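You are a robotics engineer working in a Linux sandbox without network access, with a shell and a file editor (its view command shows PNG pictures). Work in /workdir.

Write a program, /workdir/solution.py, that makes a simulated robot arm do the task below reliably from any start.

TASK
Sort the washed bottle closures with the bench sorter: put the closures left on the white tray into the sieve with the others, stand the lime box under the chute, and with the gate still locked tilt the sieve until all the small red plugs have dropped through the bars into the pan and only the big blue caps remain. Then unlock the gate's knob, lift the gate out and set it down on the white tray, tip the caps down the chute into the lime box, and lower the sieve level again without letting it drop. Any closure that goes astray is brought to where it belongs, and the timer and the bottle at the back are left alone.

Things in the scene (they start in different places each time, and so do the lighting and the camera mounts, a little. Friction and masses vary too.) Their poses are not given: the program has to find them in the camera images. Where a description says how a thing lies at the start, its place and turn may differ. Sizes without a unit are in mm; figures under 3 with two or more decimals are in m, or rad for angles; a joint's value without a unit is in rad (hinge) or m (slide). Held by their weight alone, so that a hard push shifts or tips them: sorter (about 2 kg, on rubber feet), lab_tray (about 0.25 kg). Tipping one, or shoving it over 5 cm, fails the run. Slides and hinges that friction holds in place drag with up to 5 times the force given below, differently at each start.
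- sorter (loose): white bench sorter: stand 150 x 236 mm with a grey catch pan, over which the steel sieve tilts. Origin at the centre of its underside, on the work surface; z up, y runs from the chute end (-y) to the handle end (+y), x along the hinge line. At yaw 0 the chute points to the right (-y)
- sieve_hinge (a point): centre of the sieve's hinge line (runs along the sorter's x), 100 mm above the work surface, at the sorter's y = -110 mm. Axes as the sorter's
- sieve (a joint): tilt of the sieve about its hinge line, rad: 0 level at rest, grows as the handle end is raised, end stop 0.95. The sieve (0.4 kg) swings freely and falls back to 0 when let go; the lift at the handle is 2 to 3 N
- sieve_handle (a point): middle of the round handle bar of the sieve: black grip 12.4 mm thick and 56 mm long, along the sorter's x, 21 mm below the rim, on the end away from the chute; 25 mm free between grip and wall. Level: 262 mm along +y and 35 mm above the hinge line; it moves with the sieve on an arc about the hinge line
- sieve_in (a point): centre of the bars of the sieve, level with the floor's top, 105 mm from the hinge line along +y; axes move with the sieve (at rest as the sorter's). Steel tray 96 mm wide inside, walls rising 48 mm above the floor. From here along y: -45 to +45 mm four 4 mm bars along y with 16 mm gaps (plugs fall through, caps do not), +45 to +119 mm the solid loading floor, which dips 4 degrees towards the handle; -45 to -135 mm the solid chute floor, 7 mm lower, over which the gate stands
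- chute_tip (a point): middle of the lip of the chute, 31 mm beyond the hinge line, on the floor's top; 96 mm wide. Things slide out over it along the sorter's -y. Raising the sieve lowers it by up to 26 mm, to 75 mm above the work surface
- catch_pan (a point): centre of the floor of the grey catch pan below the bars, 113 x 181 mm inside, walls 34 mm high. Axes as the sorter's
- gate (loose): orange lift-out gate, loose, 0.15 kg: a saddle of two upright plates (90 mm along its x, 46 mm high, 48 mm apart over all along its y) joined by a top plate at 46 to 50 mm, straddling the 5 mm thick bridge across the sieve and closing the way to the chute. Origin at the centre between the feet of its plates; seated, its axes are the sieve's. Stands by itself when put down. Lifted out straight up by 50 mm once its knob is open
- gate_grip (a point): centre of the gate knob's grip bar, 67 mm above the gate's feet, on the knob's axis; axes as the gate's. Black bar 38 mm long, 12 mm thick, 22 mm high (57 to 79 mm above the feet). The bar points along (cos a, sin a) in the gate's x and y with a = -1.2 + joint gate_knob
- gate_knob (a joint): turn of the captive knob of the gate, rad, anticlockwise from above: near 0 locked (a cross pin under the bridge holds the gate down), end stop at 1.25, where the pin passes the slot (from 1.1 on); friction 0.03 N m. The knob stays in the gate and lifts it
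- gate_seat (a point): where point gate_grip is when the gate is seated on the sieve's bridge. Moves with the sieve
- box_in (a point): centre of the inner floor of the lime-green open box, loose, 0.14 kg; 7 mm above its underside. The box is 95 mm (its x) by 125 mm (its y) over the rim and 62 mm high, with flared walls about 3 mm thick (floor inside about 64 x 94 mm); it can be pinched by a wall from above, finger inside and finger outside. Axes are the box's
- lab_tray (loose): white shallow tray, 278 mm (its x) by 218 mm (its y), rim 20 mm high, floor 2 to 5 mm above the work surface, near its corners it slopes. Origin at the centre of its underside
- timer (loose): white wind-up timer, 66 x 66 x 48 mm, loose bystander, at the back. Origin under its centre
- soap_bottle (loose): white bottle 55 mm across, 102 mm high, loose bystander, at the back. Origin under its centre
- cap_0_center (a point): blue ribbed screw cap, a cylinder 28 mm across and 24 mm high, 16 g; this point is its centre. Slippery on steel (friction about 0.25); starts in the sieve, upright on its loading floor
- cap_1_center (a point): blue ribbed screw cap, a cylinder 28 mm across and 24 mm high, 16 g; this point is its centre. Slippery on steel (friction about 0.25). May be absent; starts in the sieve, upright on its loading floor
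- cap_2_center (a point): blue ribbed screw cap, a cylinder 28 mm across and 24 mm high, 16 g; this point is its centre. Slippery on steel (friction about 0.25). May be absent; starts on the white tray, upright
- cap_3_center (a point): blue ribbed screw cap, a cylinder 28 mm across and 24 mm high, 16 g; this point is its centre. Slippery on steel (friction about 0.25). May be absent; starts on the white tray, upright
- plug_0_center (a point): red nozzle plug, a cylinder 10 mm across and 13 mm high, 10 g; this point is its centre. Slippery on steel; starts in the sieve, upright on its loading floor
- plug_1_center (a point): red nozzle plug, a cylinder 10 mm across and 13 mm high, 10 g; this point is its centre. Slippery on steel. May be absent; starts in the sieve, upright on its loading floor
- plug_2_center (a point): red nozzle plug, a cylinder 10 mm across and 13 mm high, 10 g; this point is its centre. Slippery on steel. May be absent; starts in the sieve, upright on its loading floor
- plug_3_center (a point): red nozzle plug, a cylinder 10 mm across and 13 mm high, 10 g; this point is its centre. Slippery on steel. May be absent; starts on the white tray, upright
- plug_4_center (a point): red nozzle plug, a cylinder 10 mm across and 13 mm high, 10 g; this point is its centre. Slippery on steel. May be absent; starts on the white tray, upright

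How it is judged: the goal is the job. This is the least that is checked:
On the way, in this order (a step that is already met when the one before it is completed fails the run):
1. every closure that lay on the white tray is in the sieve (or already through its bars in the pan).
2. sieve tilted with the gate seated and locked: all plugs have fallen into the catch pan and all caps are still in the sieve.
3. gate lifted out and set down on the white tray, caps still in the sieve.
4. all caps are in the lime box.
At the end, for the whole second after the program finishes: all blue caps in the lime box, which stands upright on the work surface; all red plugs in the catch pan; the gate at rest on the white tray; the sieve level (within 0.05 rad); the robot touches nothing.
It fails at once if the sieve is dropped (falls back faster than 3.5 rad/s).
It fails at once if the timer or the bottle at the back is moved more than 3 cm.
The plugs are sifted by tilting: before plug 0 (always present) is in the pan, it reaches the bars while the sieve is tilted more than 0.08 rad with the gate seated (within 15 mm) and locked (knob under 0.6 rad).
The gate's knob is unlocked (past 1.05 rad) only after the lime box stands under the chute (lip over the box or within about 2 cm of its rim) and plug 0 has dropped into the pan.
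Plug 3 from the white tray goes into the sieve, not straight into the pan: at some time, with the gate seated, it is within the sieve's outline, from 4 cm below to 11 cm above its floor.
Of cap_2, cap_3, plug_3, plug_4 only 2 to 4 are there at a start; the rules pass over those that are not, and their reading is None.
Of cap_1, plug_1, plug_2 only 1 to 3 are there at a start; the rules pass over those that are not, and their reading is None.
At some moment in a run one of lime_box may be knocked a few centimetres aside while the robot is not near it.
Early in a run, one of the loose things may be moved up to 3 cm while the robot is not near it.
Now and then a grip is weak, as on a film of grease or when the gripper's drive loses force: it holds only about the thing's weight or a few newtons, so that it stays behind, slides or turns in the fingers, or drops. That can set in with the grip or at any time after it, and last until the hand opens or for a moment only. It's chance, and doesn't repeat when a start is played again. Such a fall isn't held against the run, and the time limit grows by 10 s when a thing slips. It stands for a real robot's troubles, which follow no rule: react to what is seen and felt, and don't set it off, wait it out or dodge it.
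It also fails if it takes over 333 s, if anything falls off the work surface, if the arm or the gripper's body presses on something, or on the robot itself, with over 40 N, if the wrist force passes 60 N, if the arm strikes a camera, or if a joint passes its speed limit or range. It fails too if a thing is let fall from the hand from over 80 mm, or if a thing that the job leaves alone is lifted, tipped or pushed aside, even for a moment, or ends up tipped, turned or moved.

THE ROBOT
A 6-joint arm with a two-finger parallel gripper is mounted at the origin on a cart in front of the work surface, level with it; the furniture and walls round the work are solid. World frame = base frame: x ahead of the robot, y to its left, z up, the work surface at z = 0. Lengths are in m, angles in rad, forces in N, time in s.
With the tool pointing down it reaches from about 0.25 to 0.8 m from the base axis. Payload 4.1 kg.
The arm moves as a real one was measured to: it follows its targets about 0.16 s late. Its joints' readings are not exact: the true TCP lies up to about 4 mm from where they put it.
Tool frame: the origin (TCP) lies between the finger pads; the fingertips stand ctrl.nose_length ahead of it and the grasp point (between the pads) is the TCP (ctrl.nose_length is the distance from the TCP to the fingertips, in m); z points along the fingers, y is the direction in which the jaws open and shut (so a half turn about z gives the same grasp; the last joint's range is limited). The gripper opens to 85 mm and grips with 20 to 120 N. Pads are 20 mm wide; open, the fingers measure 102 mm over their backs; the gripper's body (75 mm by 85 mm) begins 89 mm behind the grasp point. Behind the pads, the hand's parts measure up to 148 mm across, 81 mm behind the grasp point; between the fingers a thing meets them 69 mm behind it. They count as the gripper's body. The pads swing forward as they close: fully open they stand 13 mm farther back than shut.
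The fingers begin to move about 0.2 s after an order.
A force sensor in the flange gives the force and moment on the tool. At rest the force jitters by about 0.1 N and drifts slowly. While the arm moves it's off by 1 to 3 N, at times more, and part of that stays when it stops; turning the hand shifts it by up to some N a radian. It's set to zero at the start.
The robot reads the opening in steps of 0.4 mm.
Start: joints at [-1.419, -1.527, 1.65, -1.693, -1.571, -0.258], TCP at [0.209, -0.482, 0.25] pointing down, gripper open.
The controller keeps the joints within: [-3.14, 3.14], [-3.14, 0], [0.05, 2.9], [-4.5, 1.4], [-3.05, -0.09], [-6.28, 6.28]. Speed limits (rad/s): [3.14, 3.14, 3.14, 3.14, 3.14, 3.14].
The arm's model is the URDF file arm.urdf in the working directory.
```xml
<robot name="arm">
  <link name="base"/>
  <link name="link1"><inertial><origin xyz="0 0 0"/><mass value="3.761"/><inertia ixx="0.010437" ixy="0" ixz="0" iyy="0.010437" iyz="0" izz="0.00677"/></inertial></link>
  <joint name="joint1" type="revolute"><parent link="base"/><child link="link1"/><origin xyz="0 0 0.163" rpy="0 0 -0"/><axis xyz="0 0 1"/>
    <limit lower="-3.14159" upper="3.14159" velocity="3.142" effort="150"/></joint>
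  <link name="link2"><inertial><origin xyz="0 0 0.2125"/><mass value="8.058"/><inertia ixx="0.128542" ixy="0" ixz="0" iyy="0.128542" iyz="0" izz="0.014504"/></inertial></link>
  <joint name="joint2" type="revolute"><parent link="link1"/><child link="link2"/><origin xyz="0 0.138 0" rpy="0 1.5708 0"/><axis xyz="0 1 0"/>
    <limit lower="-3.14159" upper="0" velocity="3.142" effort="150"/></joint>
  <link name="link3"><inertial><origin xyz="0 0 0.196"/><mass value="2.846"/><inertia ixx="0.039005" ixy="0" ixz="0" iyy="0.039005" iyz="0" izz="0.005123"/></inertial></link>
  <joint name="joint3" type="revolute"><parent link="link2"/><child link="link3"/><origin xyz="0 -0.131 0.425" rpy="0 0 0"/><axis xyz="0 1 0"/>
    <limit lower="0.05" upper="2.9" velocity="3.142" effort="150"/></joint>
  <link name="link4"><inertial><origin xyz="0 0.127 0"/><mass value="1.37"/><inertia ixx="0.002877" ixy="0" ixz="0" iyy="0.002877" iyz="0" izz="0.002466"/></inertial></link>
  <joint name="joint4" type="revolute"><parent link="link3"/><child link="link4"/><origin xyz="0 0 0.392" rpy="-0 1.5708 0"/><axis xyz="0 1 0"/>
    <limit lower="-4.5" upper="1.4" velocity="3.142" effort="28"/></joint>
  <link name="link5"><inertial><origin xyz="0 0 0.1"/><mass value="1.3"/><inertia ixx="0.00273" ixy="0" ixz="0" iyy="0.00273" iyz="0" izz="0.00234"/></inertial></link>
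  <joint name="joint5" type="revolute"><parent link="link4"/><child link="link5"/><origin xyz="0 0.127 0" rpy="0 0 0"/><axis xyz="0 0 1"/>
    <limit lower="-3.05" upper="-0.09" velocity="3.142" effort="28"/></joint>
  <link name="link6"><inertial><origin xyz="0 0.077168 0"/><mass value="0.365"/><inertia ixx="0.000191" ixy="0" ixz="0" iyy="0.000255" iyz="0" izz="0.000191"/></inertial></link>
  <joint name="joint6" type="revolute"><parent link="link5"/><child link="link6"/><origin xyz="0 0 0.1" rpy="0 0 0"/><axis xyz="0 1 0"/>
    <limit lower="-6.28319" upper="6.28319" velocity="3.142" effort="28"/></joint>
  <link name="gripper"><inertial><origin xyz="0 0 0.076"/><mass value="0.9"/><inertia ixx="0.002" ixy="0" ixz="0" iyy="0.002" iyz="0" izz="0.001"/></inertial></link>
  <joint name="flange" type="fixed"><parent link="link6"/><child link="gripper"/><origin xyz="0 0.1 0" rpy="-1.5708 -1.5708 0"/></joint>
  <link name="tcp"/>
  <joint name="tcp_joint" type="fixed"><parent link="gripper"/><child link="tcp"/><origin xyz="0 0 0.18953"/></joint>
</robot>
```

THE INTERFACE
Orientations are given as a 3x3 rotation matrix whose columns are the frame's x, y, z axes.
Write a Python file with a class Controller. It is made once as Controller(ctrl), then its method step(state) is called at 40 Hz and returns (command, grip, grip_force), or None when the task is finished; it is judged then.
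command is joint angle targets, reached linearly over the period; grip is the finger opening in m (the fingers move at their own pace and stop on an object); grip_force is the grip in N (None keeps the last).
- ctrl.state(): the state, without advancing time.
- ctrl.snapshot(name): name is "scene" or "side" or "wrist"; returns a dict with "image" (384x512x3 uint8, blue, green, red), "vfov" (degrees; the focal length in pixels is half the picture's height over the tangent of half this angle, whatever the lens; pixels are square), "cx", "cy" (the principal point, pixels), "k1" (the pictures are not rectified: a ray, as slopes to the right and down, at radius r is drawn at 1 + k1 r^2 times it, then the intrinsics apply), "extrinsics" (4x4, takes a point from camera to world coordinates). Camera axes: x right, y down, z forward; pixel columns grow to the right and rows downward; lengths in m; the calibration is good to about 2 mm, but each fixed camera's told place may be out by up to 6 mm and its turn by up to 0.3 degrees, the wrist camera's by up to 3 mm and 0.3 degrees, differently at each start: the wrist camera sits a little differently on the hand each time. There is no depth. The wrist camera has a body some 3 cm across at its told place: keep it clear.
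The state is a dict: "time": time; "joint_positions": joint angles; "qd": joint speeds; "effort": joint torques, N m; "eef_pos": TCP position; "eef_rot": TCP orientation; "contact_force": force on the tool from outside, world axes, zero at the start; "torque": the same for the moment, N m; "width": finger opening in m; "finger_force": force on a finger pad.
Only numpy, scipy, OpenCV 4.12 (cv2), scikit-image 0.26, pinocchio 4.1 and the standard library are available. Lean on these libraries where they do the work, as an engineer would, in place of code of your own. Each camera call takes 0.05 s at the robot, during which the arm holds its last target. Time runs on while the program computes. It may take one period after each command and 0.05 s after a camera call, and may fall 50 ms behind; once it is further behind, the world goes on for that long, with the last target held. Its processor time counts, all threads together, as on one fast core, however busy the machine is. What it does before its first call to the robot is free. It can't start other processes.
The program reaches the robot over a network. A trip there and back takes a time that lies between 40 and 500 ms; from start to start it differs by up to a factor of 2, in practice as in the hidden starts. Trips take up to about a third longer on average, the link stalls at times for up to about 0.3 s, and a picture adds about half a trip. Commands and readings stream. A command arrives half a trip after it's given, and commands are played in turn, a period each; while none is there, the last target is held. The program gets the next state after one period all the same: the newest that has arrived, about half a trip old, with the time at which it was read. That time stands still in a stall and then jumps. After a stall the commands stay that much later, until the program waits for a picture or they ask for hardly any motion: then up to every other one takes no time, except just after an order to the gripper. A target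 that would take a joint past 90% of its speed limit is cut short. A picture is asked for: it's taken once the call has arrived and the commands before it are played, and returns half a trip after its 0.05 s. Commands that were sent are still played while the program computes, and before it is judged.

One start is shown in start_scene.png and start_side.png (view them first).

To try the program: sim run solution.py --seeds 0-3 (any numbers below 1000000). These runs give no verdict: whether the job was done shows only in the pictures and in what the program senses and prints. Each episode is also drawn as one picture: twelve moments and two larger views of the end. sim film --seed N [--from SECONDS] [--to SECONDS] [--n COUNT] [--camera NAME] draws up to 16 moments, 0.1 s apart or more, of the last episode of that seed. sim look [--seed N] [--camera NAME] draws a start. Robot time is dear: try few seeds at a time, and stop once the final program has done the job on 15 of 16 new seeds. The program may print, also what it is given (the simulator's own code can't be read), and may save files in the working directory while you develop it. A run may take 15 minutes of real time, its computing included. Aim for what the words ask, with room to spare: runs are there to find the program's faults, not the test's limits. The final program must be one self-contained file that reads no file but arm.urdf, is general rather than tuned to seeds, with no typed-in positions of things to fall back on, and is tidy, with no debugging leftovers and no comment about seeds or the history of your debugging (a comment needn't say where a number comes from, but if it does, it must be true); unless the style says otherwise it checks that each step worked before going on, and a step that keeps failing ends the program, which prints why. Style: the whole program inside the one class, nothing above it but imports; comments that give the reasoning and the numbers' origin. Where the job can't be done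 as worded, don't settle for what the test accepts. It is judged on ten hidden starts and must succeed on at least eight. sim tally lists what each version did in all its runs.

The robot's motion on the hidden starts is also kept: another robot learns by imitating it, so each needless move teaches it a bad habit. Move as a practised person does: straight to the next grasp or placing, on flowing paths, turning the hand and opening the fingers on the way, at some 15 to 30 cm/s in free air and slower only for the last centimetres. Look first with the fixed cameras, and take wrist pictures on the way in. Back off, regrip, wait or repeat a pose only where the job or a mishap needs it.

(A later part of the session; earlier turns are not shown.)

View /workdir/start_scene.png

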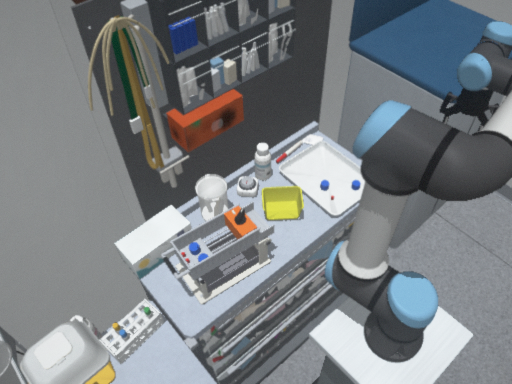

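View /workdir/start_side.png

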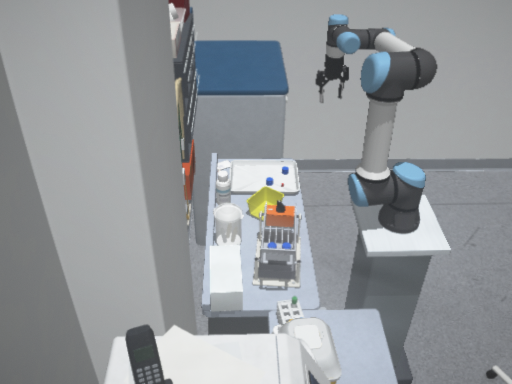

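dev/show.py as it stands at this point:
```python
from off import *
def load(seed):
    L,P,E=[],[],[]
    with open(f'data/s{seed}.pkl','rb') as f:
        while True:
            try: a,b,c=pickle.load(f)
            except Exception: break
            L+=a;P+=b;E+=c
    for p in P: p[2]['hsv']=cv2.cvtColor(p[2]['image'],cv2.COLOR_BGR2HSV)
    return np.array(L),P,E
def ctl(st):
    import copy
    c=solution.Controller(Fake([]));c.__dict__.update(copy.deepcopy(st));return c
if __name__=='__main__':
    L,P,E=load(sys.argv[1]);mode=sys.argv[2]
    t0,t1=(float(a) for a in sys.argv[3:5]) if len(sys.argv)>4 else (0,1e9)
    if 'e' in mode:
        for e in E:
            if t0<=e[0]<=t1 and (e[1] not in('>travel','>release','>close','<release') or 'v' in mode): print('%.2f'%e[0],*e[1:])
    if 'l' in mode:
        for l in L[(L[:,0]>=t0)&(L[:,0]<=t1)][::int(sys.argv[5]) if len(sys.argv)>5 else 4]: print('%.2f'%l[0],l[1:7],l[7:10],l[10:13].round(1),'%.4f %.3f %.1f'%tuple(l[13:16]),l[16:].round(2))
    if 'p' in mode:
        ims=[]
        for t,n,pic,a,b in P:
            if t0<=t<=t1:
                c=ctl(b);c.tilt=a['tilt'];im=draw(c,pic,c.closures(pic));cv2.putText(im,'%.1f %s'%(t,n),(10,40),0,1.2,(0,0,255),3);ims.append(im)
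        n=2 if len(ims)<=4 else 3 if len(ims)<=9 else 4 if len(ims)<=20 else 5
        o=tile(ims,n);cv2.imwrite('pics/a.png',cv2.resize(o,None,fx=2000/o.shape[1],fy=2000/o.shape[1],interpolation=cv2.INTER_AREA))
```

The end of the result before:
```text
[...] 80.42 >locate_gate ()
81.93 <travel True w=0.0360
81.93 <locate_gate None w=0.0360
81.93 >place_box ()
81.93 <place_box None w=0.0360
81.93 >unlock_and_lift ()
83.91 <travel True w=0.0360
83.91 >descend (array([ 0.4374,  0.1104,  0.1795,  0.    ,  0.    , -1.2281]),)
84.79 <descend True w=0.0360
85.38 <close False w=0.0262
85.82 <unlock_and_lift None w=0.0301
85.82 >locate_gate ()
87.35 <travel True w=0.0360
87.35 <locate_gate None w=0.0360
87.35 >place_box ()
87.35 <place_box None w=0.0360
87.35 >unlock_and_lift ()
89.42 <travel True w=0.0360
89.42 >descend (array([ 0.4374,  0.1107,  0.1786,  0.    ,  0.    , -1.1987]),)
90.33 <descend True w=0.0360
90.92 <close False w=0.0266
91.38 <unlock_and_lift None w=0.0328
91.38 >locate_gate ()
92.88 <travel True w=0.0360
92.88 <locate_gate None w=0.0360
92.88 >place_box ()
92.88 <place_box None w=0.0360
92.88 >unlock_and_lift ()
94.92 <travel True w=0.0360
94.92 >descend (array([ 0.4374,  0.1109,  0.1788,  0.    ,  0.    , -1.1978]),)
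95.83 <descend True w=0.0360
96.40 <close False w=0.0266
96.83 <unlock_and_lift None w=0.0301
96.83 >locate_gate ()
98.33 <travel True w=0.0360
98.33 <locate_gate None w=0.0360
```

View /workdir/pics/film_12_0.png

```bash
cd /workdir; python dev/show.py 0 p 1 68; python dev/show.py 0 l 36.5 50 5;python dev/show.py 0 l 67.5 70 4
```

View /workdir/pics/a.png

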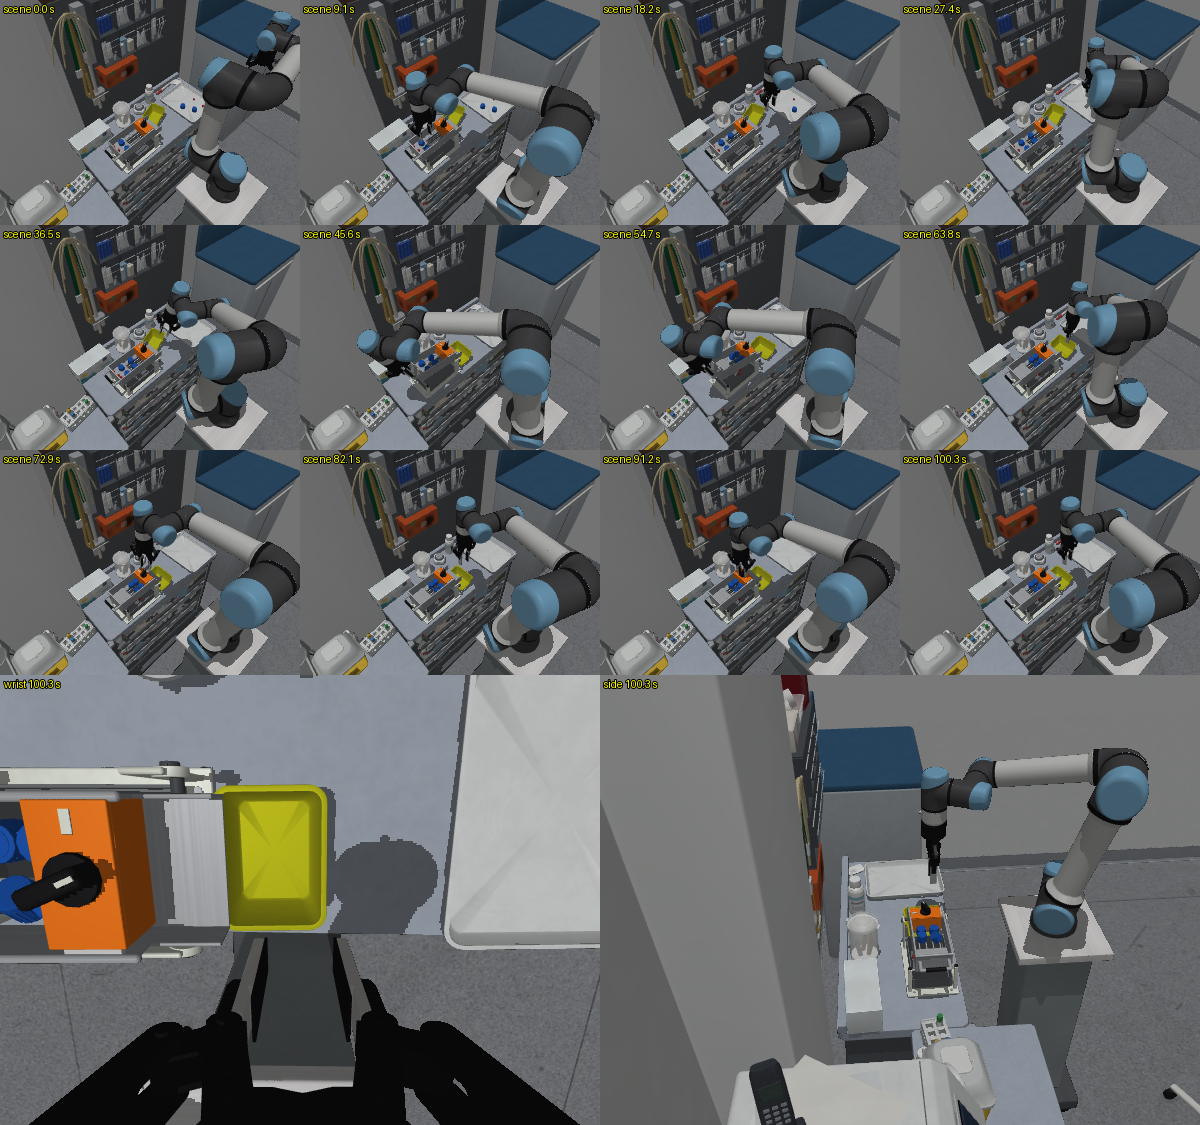

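```text
36.52 [ 0.4748 -0.0583  0.0815  0.0699 -0.2086 -1.2476] [ 0.4611 -0.0632  0.1346] [ 1.  -0.2  1.2] 0.0360 0.036 0.0 [-0.1   0.35  0.01]
36.67 [ 0.4783 -0.0571  0.0653  0.0699 -0.2086 -1.2476] [ 0.4653 -0.062   0.1201] [ 0.5 -0.2  1.3] 0.0360 0.036 0.0 [-0.1   0.33 -0.  ]
36.79 [ 0.4802 -0.0565  0.0564  0.0699 -0.2086 -1.2476] [ 0.471  -0.06    0.0983] [0.3 0.5 0.3] 0.0360 0.036 0.0 [-0.1   0.32  0.  ]
36.92 [ 0.4806 -0.0563  0.0545  0.0699 -0.2086 -1.2476] [ 0.4756 -0.0582  0.0778] [1.3 0.7 0. ] 0.0360 0.000 0.0 [-0.11  0.32 -0.  ]
37.03 [ 0.4806 -0.0563  0.0545  0.0699 -0.2086 -1.2476] [ 0.4783 -0.0571  0.0648] [ 1.3 -1.   0. ] 0.0360 0.000 0.0 [-0.11  0.31  0.  ]
37.16 [ 0.4806 -0.0563  0.0545  0.0699 -0.2086 -1.2476] [ 0.4799 -0.0565  0.0572] [0.4 0.4 0.9] 0.0360 0.000 0.0 [-0.1   0.31  0.01]
37.29 [ 0.4806 -0.0563  0.0545  0.0699 -0.2086 -1.2476] [ 0.4804 -0.0563  0.055 ] [ 0.4 -0.3  1. ] 0.0325 0.000 0.0 [-0.12  0.32 -0.01]
37.41 [ 0.4806 -0.0563  0.0545  0.0699 -0.2086 -1.2476] [ 0.4805 -0.0564  0.0546] [ 0.7 -0.2  1.1] 0.0152 0.000 0.0 [-0.12  0.31 -0.01]
37.50 [ 0.4806 -0.0563  0.0545  0.0699 -0.2086 -1.2476] [ 0.4805 -0.0563  0.0544] [3.3 0.6 1.7] 0.0027 0.000 41.8 [ 0.23 -0.22  0.06]
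37.64 [ 0.4806 -0.0563  0.057   0.0699 -0.2086 -1.2476] [ 0.4804 -0.0563  0.0544] [ 0.6 -0.5 -0.6] 0.0027 0.000 41.5 [-0.17  0.49 -0.01]
37.77 [ 0.4804 -0.0563  0.066   0.07   -0.2085 -1.2468] [ 0.4804 -0.0563  0.0543] [ 0.5 -0.4 -0.5] 0.0027 0.000 41.5 [-0.17  0.48 -0.  ]
37.91 [ 0.4747 -0.0555  0.0724  0.0757 -0.2063 -1.2191] [ 0.4803 -0.0563  0.055 ] [ 0.2 -0.7 -0.9] 0.0027 0.000 41.5 [-0.17  0.51 -0.  ]
38.02 [ 0.46   -0.0535  0.0725  0.0913 -0.1997 -1.1418] [ 0.4803 -0.0563  0.0592] [ 0.   0.4 -1.1] 0.0027 0.000 41.5 [-0.15  0.49  0.  ]
38.16 [ 0.4486 -0.0537  0.0725  0.1125 -0.1877 -1.0308] [ 0.4783 -0.056   0.0678] [ 0.5  0.  -0.4] 0.0027 0.000 41.5 [-0.17  0.37 -0.01]
38.26 [ 0.4398 -0.0549  0.0725  0.134  -0.1733 -0.9124] [ 0.4717 -0.0551  0.071 ] [ 0.4  0.8 -0.9] 0.0027 0.000 41.5 [-0.17  0.39 -0.01]
38.42 [ 0.4344 -0.0575  0.0725  0.1538 -0.1545 -0.7877] [ 0.4561 -0.0538  0.0721] [-1.  -0.2 -0.2] 0.0027 0.000 41.5 [-0.19  0.51  0.02]
38.53 [ 0.43   -0.0597  0.0725  0.1727 -0.1345 -0.6617] [ 0.4465 -0.0542  0.0723] [-1.4  0.4  0.1] 0.0027 0.000 41.5 [-0.25  0.5   0.02]
38.66 [ 0.4284 -0.0595  0.0725  0.1872 -0.1105 -0.5329] [ 0.4388 -0.0559  0.0723] [-2.4  0.4 -0.8] 0.0027 0.000 41.5 [-0.3   0.49  0.02]
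38.77 [ 0.4273 -0.0588  0.0725  0.2008 -0.0857 -0.4038] [ 0.4337 -0.058   0.0723] [-1.8  0.3 -0.7] 0.0027 0.000 41.5 [-0.39  0.48  0.02]
38.81 [ 0.4282 -0.0559  0.0717  0.2095 -0.0595 -0.276 ] [ 0.4324 -0.0586  0.0723] [-2.9  0.2 -0.8] 0.0027 0.000 41.5 [-0.41  0.47  0.04]
39.02 [ 0.4307 -0.0514  0.0703  0.2141 -0.0324 -0.1503] [ 0.4284 -0.0593  0.0724] [-3.3 -0.5 -1.3] 0.0027 0.000 41.5 [-0.47  0.38  0.05]
39.14 [ 0.4329 -0.0473  0.069   0.2183 -0.0079 -0.0367] [ 0.4276 -0.0589  0.0723] [-4.8 -0.2 -1.1] 0.0027 0.000 41.5 [-0.49  0.39  0.06]
39.27 [ 0.4338 -0.0457  0.0644  0.2199  0.0018  0.0082] [ 0.4279 -0.057   0.0719] [-5.2 -1.1 -1.2] 0.0027 0.000 41.5 [-0.55  0.35  0.06]
39.41 [ 0.4338 -0.0457  0.0578  0.22    0.0021  0.0096] [ 0.4298 -0.0531  0.0707] [-6.1 -2.4 -0.6] 0.0027 0.000 41.5 [-0.57  0.3   0.08]
39.53 [ 0.4338 -0.0457  0.056   0.22    0.0021  0.0096] [ 0.4319 -0.0491  0.0694] [-6.3 -1.8 -0.8] 0.0027 0.030 41.5 [-0.54  0.22  0.09]
39.66 [ 0.4338 -0.0457  0.056   0.22    0.0021  0.0096] [ 0.4334 -0.0467  0.0661] [-6.7 -2.  -0.1] 0.0027 0.030 41.5 [-0.55  0.22  0.11]
39.78 [ 0.4338 -0.0457  0.056   0.22    0.0021  0.0096] [ 0.4336 -0.0459  0.0603] [-7.1 -3.1 -1.1] 0.0027 0.030 41.5 [-0.6   0.19  0.1 ]
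39.88 [ 0.4338 -0.0457  0.056   0.22    0.0021  0.0096] [ 0.4336 -0.0457  0.0573] [-6.7 -2.5 -0.9] 0.0027 0.030 41.5 [-0.59  0.2   0.1 ]
39.98 [ 0.4338 -0.0457  0.056   0.22    0.0021  0.0096] [ 0.4337 -0.0456  0.0563] [-6.7 -2.7 -0.7] 0.0051 0.030 6.3 [-0.6  0.2  0.1]
40.17 [ 0.4338 -0.0472  0.0628  0.22    0.0021  0.0096] [ 0.4338 -0.0457  0.056 ] [-6.5 -2.2  0.7] 0.0297 0.030 0.0 [-0.43  0.2   0.11]
40.28 [ 0.4338 -0.0515  0.0823  0.2199  0.0021  0.0096] [ 0.4338 -0.0457  0.056 ] [-6.8 -2.2  0.7] 0.0301 0.030 0.0 [-0.43  0.21  0.11]
40.38 [ 0.4317 -0.0533  0.1079  0.2039  0.002   0.0096] [ 0.4338 -0.0457  0.056 ] [-6.8 -2.5  0.5] 0.0301 0.030 0.0 [-0.43  0.21  0.1 ]
40.52 [ 0.4239 -0.0459  0.1369  0.1473  0.0014  0.0096] [ 0.4336 -0.0466  0.0602] [-6.3 -2.4  0.2] 0.0301 0.030 0.0 [-0.43  0.21  0.1 ]
40.65 [ 0.4143 -0.0356  0.1666  0.0781  0.0008  0.0096] [ 0.4337 -0.0497  0.0743] [-6.5 -3.4  0.5] 0.0301 0.030 0.0 [-0.44  0.21  0.11]
40.78 [ 0.4072 -0.0278  0.1889  0.026   0.0002  0.0096] [ 0.4324 -0.0525  0.0982] [-6.6 -4.5 -0.3] 0.0301 0.030 0.0 [-0.57  0.17  0.09]
40.91 [ 0.4039 -0.0243  0.1989  0.0026  0.      0.0096] [ 0.4269 -0.0485  0.1254] [-6.2 -3.6 -0.5] 0.0301 0.030 0.0 [-0.45  0.19  0.09]
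41.42 [ 0.4037 -0.0216  0.2009 -0.0032 -0.      0.0096] [ 0.4042 -0.0243  0.1988] [-6.4 -2.3 -0.3] 0.0301 0.026 0.0 [-0.06  0.24  0.06]
41.53 [ 0.4047 -0.0075  0.2061 -0.0218 -0.0002  0.0096] [ 0.4037 -0.024   0.1997] [-6.9 -2.4 -0.4] 0.0301 0.026 0.0 [-0.07  0.25  0.06]
41.67 [ 0.4066  0.0195  0.2161 -0.0573 -0.0006  0.0096] [ 0.4037 -0.0231  0.2003] [-6.8 -3.1 -0.8] 0.0301 0.026 0.0 [-0.16  0.25  0.05]
41.80 [ 0.4089  0.0523  0.2255 -0.1006 -0.001   0.0096] [ 0.4042 -0.0148  0.2033] [-7.4 -4.3 -0.1] 0.0262 0.026 0.0 [-0.22  0.26  0.06]
41.91 [ 0.4112  0.0862  0.228  -0.1454 -0.0014  0.0096] [0.4054 0.0004 0.2089] [-7.1 -5.1 -0. ] 0.0258 0.026 0.0 [-0.19  0.25  0.05]
42.05 [ 0.4136  0.1203  0.228  -0.1903 -0.0018  0.0096] [0.4079 0.0313 0.2194] [-5.5 -3.4 -0.6] 0.0258 0.026 0.0 [-0.04  0.24  0.04]
42.13 [ 0.416   0.1543  0.2269 -0.2352 -0.0023  0.0096] [0.4095 0.0525 0.2242] [-6.7 -4.6 -0.4] 0.0258 0.026 0.0 [0.04 0.25 0.03]
42.29 [ 0.4183  0.1881  0.2223 -0.2798 -0.0027  0.0096] [0.4125 0.0948 0.2275] [-5.5 -3.4 -0.2] 0.0258 0.026 0.0 [0.16 0.26 0.02]
42.42 [ 0.4207  0.2217  0.2164 -0.3241 -0.0031  0.0096] [0.4147 0.1277 0.2278] [-6.9 -2.2 -1. ] 0.0258 0.026 0.0 [0.36 0.23 0.01]
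42.52 [ 0.423   0.2553  0.2105 -0.3684 -0.0035  0.0096] [0.4162 0.15   0.2268] [-7.3 -4.2 -0.3] 0.0258 0.026 0.0 [0.22 0.27 0.01]
42.67 [ 0.4253  0.2888  0.2046 -0.4127 -0.004   0.0096] [0.4191 0.1901 0.2218] [-5.7 -4.  -0.2] 0.0258 0.026 0.0 [ 0.34  0.26 -0.01]
42.74 [ 0.4276  0.3219  0.1988 -0.4564 -0.0044  0.0096] [0.4204 0.2077 0.219 ] [-6.1 -4.  -1. ] 0.0258 0.026 0.0 [ 0.39  0.26 -0.02]
42.89 [ 0.4292  0.345   0.1947 -0.4868 -0.0047  0.0096] [0.4232 0.2479 0.2122] [-6.6 -2.3 -2.2] 0.0258 0.026 0.0 [ 0.48  0.27 -0.03]
43.03 [ 0.4299  0.3542  0.1931 -0.499  -0.0048  0.0096] [0.4259 0.286  0.2055] [-6.5 -2.4 -0.3] 0.0258 0.026 0.0 [ 0.57  0.26 -0.04]
43.48 [ 0.4296  0.3539  0.1906 -0.5    -0.0048  0.0096] [0.4298 0.3536 0.193 ] [-6.7 -3.1 -1.6] 0.0258 0.026 0.0 [ 0.76  0.27 -0.06]
43.61 [ 0.4278  0.3472  0.1768 -0.5    -0.0048  0.0096] [0.4299 0.3547 0.1929] [-7.2 -3.8 -1.6] 0.0258 0.026 0.0 [ 0.72  0.26 -0.07]
43.73 [ 0.4271  0.3371  0.1576 -0.5    -0.0048  0.0096] [0.4299 0.3547 0.1925] [-7.1 -3.1 -1.4] 0.0258 0.026 0.0 [ 0.71  0.27 -0.06]
43.85 [ 0.4272  0.3311  0.1465 -0.5    -0.0048  0.0096] [0.4294 0.3526 0.1878] [-7.  -2.9 -0.5] 0.0258 0.026 0.0 [ 0.71  0.26 -0.06]
43.88 [ 0.4272  0.3279  0.1406 -0.5    -0.0048  0.0096] [0.4292 0.3516 0.1857] [-5.7 -3.7 -0.5] 0.0258 0.026 0.0 [ 0.71  0.23 -0.05]
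44.07 [ 0.4272  0.3277  0.1403 -0.5    -0.0048  0.0096] [0.4275 0.3403 0.1634] [-6.7 -4.4 -2.7] 0.0258 0.000 0.0 [ 0.72  0.25 -0.07]
44.23 [ 0.4272  0.3277  0.1403 -0.5    -0.0048  0.0096] [0.4273 0.3335 0.1509] [-6.4 -3.4 -1.3] 0.0258 0.000 0.0 [ 0.71  0.28 -0.07]
44.33 [ 0.4272  0.3277  0.1403 -0.5    -0.0048  0.0096] [0.4272 0.3302 0.145 ] [-8.2 -3.7 -2.7] 0.0258 0.000 0.0 [ 0.72  0.27 -0.07]
44.48 [ 0.4272  0.3277  0.1403 -0.5    -0.0048  0.0096] [0.4272 0.3281 0.1411] [-6.5 -2.9 -2.1] 0.0258 0.000 0.0 [ 0.72  0.26 -0.07]
44.61 [ 0.4272  0.3277  0.1403 -0.5    -0.0048  0.0096] [0.4273 0.3276 0.1405] [ -8.7 -15.7  11.4] 0.0113 0.000 8.8 [-3.99  0.78 -0.43]
44.73 [ 0.4272  0.3275  0.1412 -0.4964 -0.0048  0.0096] [0.4273 0.3273 0.1408] [-9.8 -7.1  5.8] 0.0098 0.000 26.0 [-1.43  0.91 -0.49]
44.85 [ 0.4272  0.3257  0.1516 -0.4569 -0.0044  0.0096] [0.4273 0.3273 0.1408] [-9.6 -6.7  6.4] 0.0098 0.000 26.0 [-1.43  0.92 -0.5 ]
44.98 [ 0.4273  0.3223  0.1663 -0.4007 -0.0039  0.0096] [0.4273 0.3273 0.1408] [-9.4 -7.1  6.1] 0.0098 0.000 26.0 [-1.42  0.9  -0.49]
45.08 [ 0.4273  0.3183  0.1805 -0.3456 -0.0033  0.0096] [0.4272 0.3271 0.1414] [-5.2 -6.7 -6.4] 0.0098 0.000 25.2 [ 0.44 -0.28  0.17]
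45.22 [ 0.4273  0.3157  0.1884 -0.3146 -0.003   0.0096] [0.4272 0.3257 0.1493] [-5.4 -5.8 -5.4] 0.0098 0.000 25.2 [ 0.54 -0.31  0.19]
45.35 [ 0.4273  0.3134  0.1947 -0.2896 -0.0028  0.0096] [0.4273 0.3226 0.1633] [-4.4 -5.2 -5.1] 0.0098 0.000 25.2 [ 0.59 -0.32  0.2 ]
45.48 [ 0.4274  0.3109  0.2009 -0.2646 -0.0025  0.0096] [0.4275 0.3188 0.1776] [-5.7 -5.5 -4.5] 0.0098 0.000 25.2 [ 0.4  -0.31  0.16]
45.56 [ 0.4274  0.3083  0.2071 -0.2396 -0.0023  0.0096] [0.4275 0.3169 0.1835] [-5.  -6.  -4.7] 0.0098 0.000 25.2 [ 0.31 -0.47  0.21]
45.73 [ 0.4274  0.3056  0.2132 -0.2146 -0.0021  0.0096] [0.4276 0.3135 0.1935] [-3.  -4.1 -4.7] 0.0098 0.000 25.2 [ 0.24 -0.88  0.31]
45.85 [ 0.4274  0.3027  0.2192 -0.1896 -0.0018  0.0096] [0.4277 0.3114 0.199 ] [-1.6 -4.5 -5. ] 0.0098 0.000 25.2 [ 0.19 -1.03  0.33]
45.96 [ 0.4275  0.2996  0.2252 -0.1646 -0.0016  0.0096] [0.4278 0.3094 0.2038] [-1.5 -4.3 -5.7] 0.0098 0.000 25.2 [ 0.14 -1.17  0.35]
46.11 [ 0.4275  0.2964  0.2311 -0.1396 -0.0013  0.0096] [0.4278 0.3062 0.211 ] [-1.7 -4.6 -4.9] 0.0098 0.000 25.2 [ 0.09 -1.31  0.35]
46.23 [ 0.4275  0.2931  0.2369 -0.1146 -0.0011  0.0096] [0.4279 0.3034 0.2171] [-1.2 -3.9 -4.3] 0.0098 0.000 25.2 [ 0.05 -1.42  0.33]
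46.33 [ 0.4276  0.2895  0.2427 -0.0892 -0.0009  0.0096] [0.428  0.301  0.2219] [-0.9 -4.  -5.6] 0.0098 0.000 25.2 [ 0.03 -1.52  0.32]
46.49 [ 0.4276  0.2846  0.2502 -0.0558 -0.0005  0.0096] [0.428  0.2971 0.2294] [-0.7 -1.8 -5.1] 0.0098 0.000 25.3 [ 0.09 -1.47  0.27]
46.61 [ 0.4277  0.2788  0.2584 -0.0183 -0.0002  0.0096] [0.428  0.294  0.2348] [-0.3 -3.4 -4.5] 0.0098 0.000 25.3 [ 0.07 -1.49  0.24]
46.74 [0.4277 0.2734 0.2656 0.0155 0.0001 0.0096] [0.428  0.2902 0.2411] [-1.9 -3.1 -3.8] 0.0098 0.000 25.3 [ 0.02 -1.47  0.19]
46.84 [0.4277 0.2727 0.2666 0.02   0.0002 0.0096] [0.4281 0.2867 0.2467] [-1.2 -1.9 -3.6] 0.0098 0.000 25.3 [ 0.02 -1.43  0.14]
46.98 [0.4277 0.2727 0.2666 0.02   0.0002 0.0096] [0.4281 0.2806 0.2556] [-0.5 -0.9 -2.8] 0.0098 0.000 25.4 [ 0.08 -1.35  0.1 ]
47.10 [0.4277 0.2727 0.2666 0.02   0.0002 0.0096] [0.4282 0.2756 0.2624] [-1.8 -2.2 -1.5] 0.0098 0.000 25.5 [-0.05 -1.28  0.06]
47.24 [0.4277 0.2729 0.2662 0.0182 0.0002 0.0096] [0.4282 0.273  0.2658] [-1.5 -2.5 -3.1] 0.0098 0.000 25.5 [-0.17 -1.35  0.04]
47.67 [ 0.4277  0.2778  0.2597 -0.0119 -0.0001  0.0096] [0.4282 0.2725 0.2665] [-1.5 -2.7 -2.8] 0.0098 0.000 25.5 [-0.17 -1.36  0.03]
47.79 [ 0.4276  0.2872  0.2462 -0.0734 -0.0007  0.0096] [0.4282 0.2726 0.2665] [-1.4 -3.1 -2.3] 0.0098 0.000 25.5 [-0.27 -1.39  0.02]
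47.90 [ 0.4275  0.2959  0.2319 -0.1359 -0.0013  0.0096] [0.4283 0.2737 0.265 ] [-0.1 -3.1 -2. ] 0.0098 0.000 25.5 [-0.27 -1.43  0.04]
48.04 [ 0.4274  0.3037  0.2171 -0.1984 -0.0019  0.0096] [0.4282 0.2804 0.2559] [-2.3 -1.7 -0.1] 0.0098 0.000 25.6 [ 0.2  -0.92  0.09]
48.17 [ 0.4274  0.3106  0.2018 -0.2609 -0.0025  0.0096] [0.428  0.2889 0.2431] [-3.1 -2.2 -2.2] 0.0098 0.000 25.7 [ 0.51 -0.63  0.11]
48.29 [ 0.4273  0.3164  0.1861 -0.3234 -0.0031  0.0096] [0.4277 0.2973 0.2288] [-4.7 -1.6 -1.6] 0.0098 0.000 25.7 [ 0.66 -0.27  0.08]
48.42 [ 0.4273  0.3213  0.1701 -0.3859 -0.0037  0.0096] [0.4275 0.3054 0.2129] [-6.  -1.6 -2.1] 0.0098 0.000 25.7 [ 0.75  0.2  -0.02]
48.52 [ 0.4272  0.3246  0.1568 -0.4371 -0.0042  0.0096] [0.4273 0.3106 0.201 ] [-7.9 -2.3 -2.2] 0.0098 0.000 25.6 [ 0.78  0.42 -0.06]
48.67 [ 0.4272  0.3257  0.1513 -0.4581 -0.0044  0.0096] [0.4271 0.3173 0.1826] [-8.2 -3.1 -2.5] 0.0098 0.000 25.6 [ 0.92  0.81 -0.24]
48.78 [ 0.4272  0.3266  0.1464 -0.4769 -0.0046  0.0096] [0.4269 0.3213 0.1691] [-9.8 -1.8 -4.6] 0.0098 0.000 25.6 [ 0.97  0.85 -0.32]
48.87 [ 0.4272  0.3274  0.1419 -0.494  -0.0047  0.0096] [0.4268 0.3234 0.1607] [-8.5 -3.8 -4.2] 0.0098 0.000 25.6 [ 0.87  0.78 -0.34]
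49.03 [ 0.4272  0.3275  0.1413 -0.496  -0.0048  0.0096] [0.4268 0.3255 0.151 ] [-9.  -5.3 -3.3] 0.0098 0.028 25.5 [ 0.62  1.06 -0.5 ]
49.14 [ 0.4272  0.3275  0.1413 -0.496  -0.0048  0.0096] [0.4267 0.3264 0.1464] [-11.6  -3.9  -3.6] 0.0098 0.028 25.5 [ 0.61  1.2  -0.58]
49.28 [ 0.4272  0.3275  0.1413 -0.496  -0.0048  0.0096] [0.4267 0.3272 0.1422] [-10.2  -5.   -4. ] 0.0098 0.028 25.5 [ 0.57  1.1  -0.59]
49.42 [ 0.4272  0.3278  0.1419 -0.496  -0.0048  0.0096] [0.4269 0.3273 0.1412] [-6.6 -3.8 -1.3] 0.0149 0.028 0.0 [ 0.68  0.25 -0.07]
49.52 [ 0.4272  0.3323  0.1502 -0.496  -0.0048  0.0096] [0.4272 0.3275 0.1414] [-6.7 -3.4 -1.5] 0.0278 0.028 0.0 [ 0.71  0.26 -0.07]
49.66 [ 0.4269  0.3415  0.1688 -0.4941 -0.0047  0.0096] [0.4272 0.3275 0.1413] [-6.5 -3.5 -2.1] 0.0282 0.028 0.0 [ 0.71  0.26 -0.06]
49.79 [ 0.425   0.3399  0.1831 -0.4725 -0.0045  0.0096] [0.4271 0.3285 0.1431] [-7.  -3.3 -2.6] 0.0282 0.028 0.0 [ 0.71  0.26 -0.07]
49.92 [ 0.4204  0.3234  0.1943 -0.4202 -0.004   0.0096] [0.4271 0.3336 0.1526] [-7.1 -2.6 -3.5] 0.0282 0.028 0.0 [ 0.72  0.27 -0.07]
67.67 [ 0.4324  0.1061  0.2252  0.      0.     -1.184 ] [0.4317 0.1049 0.2264] [ 0.4 -0.6 -0.2] 0.0360 0.036 0.0 [ 0.02 -0.01 -0.  ]
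67.78 [ 0.4344  0.1072  0.2173  0.      0.     -1.1785] [0.4318 0.1056 0.2263] [ 0.4 -0.3  0.2] 0.0360 0.036 0.0 [ 0.02 -0.    0.  ]
67.89 [ 0.4344  0.1072  0.203   0.      0.     -1.1785] [0.432  0.1058 0.2261] [ 0.1 -0.   0.5] 0.0360 0.036 0.0 [-0.01  0.01 -0.  ]
67.97 [ 0.4344  0.1072  0.1935  0.      0.     -1.1785] [0.4327 0.1062 0.2248] [-0.3 -0.6  1.2] 0.0360 0.036 0.0 [-0.01  0.02  0.  ]
68.09 [ 0.4344  0.1072  0.1871  0.      0.     -1.1785] [0.434  0.1069 0.2171] [-0.6  0.1 -0.1] 0.0360 0.036 0.0 [0.03 0.01 0.01]
68.18 [ 0.4344  0.1072  0.186   0.      0.     -1.1785] [0.4343 0.1071 0.2075] [-0.4 -0.4  1. ] 0.0360 0.000 0.0 [ 0.01 -0.01  0.  ]
68.28 [ 0.4344  0.1072  0.186   0.      0.     -1.1785] [0.4343 0.1071 0.1985] [-0.3 -0.5  0. ] 0.0360 0.000 0.0 [-0.   -0.01 -0.  ]
68.38 [ 0.4344  0.1072  0.186   0.      0.     -1.1785] [0.4343 0.1072 0.1922] [ 0.3 -0.7 -0.3] 0.0360 0.000 0.0 [-0.   -0.01 -0.  ]
68.47 [ 0.4344  0.1072  0.186   0.      0.     -1.1785] [0.4343 0.1072 0.188 ] [0.2 0.3 0.3] 0.0360 0.000 0.0 [ 0.02 -0.    0.  ]
68.57 [ 0.4344  0.1072  0.186   0.      0.     -1.1785] [0.4343 0.1072 0.1867] [ 0.1 -0.3  0.3] 0.0344 0.000 0.0 [-0.    0.01 -0.  ]
68.69 [ 0.4344  0.1072  0.186   0.      0.     -1.1785] [0.4343 0.1072 0.1862] [-0.2 -0.3  0.2] 0.0164 0.000 0.0 [-0.    0.02  0.  ]
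68.79 [ 0.4344  0.1072  0.186   0.      0.     -1.1785] [0.4345 0.1072 0.1863] [-1.1  0.1  4.2] 0.0086 0.000 51.8 [-0.02  0.31 -0.01]
68.84 [ 0.4344  0.1072  0.186   0.      0.     -1.1785] [0.4345 0.1072 0.1863] [-1.3  0.4  4.5] 0.0086 0.000 51.8 [-0.01  0.33 -0.01]
68.97 [ 0.4344  0.1072  0.186   0.      0.     -1.1785] [0.4345 0.1072 0.1863] [-1.4  0.4  4.6] 0.0086 0.036 51.9 [-0.02  0.35 -0.01]
69.06 [ 0.4344  0.1072  0.186   0.      0.     -1.1785] [0.4345 0.1072 0.1863] [-1.4  0.6  4.4] 0.0086 0.036 51.9 [-0.02  0.35 -0.01]
69.19 [ 0.4344  0.1072  0.186   0.      0.     -1.1785] [0.4345 0.1072 0.1864] [-1.3  0.3  4.6] 0.0086 0.036 51.9 [-0.01  0.35 -0.02]
69.27 [ 0.4344  0.1072  0.186   0.      0.     -1.1785] [0.4345 0.1072 0.1863] [-1.5  0.3  4.9] 0.0086 0.036 51.9 [-0.02  0.35 -0.01]
69.34 [ 0.4344  0.1072  0.1886  0.      0.     -1.1785] [0.4343 0.1072 0.1861] [-0.5  0.5  0.1] 0.0168 0.036 0.0 [0.02 0.02 0.  ]
69.47 [ 0.4344  0.1072  0.1998  0.      0.     -1.1785] [0.4344 0.1072 0.186 ] [-0.4  0.2 -0. ] 0.0356 0.036 0.0 [0.02 0.03 0.  ]
69.58 [ 0.4342  0.1067  0.217   0.      0.     -1.1743] [0.4343 0.1072 0.186 ] [-0.4  0.2  0.2] 0.0360 0.036 0.0 [0.02 0.02 0.01]
69.69 [ 0.4334  0.1031  0.2275  0.      0.     -1.142 ] [0.4342 0.1072 0.1874] [ 0.5 -0.1 -0.1] 0.0360 0.036 0.0 [ 0.   -0.01 -0.  ]
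69.79 [ 0.4316  0.0955  0.2311  0.      0.     -1.0734] [0.4342 0.1072 0.194 ] [ 0.3  0.9 -0.9] 0.0360 0.036 0.0 [0.04 0.01 0.  ]
69.88 [ 0.4286  0.0829  0.2303  0.      0.     -0.9597] [0.4344 0.1069 0.2058] [0.7 0.3 1. ] 0.0360 0.036 0.0 [ 0.05 -0.01  0.01]
69.96 [ 0.425   0.0677  0.2292  0.      0.     -0.8231] [0.4343 0.1058 0.2159] [0.8 1.3 0.1] 0.0360 0.036 0.0 [ 0.07  0.01 -0.  ]
```

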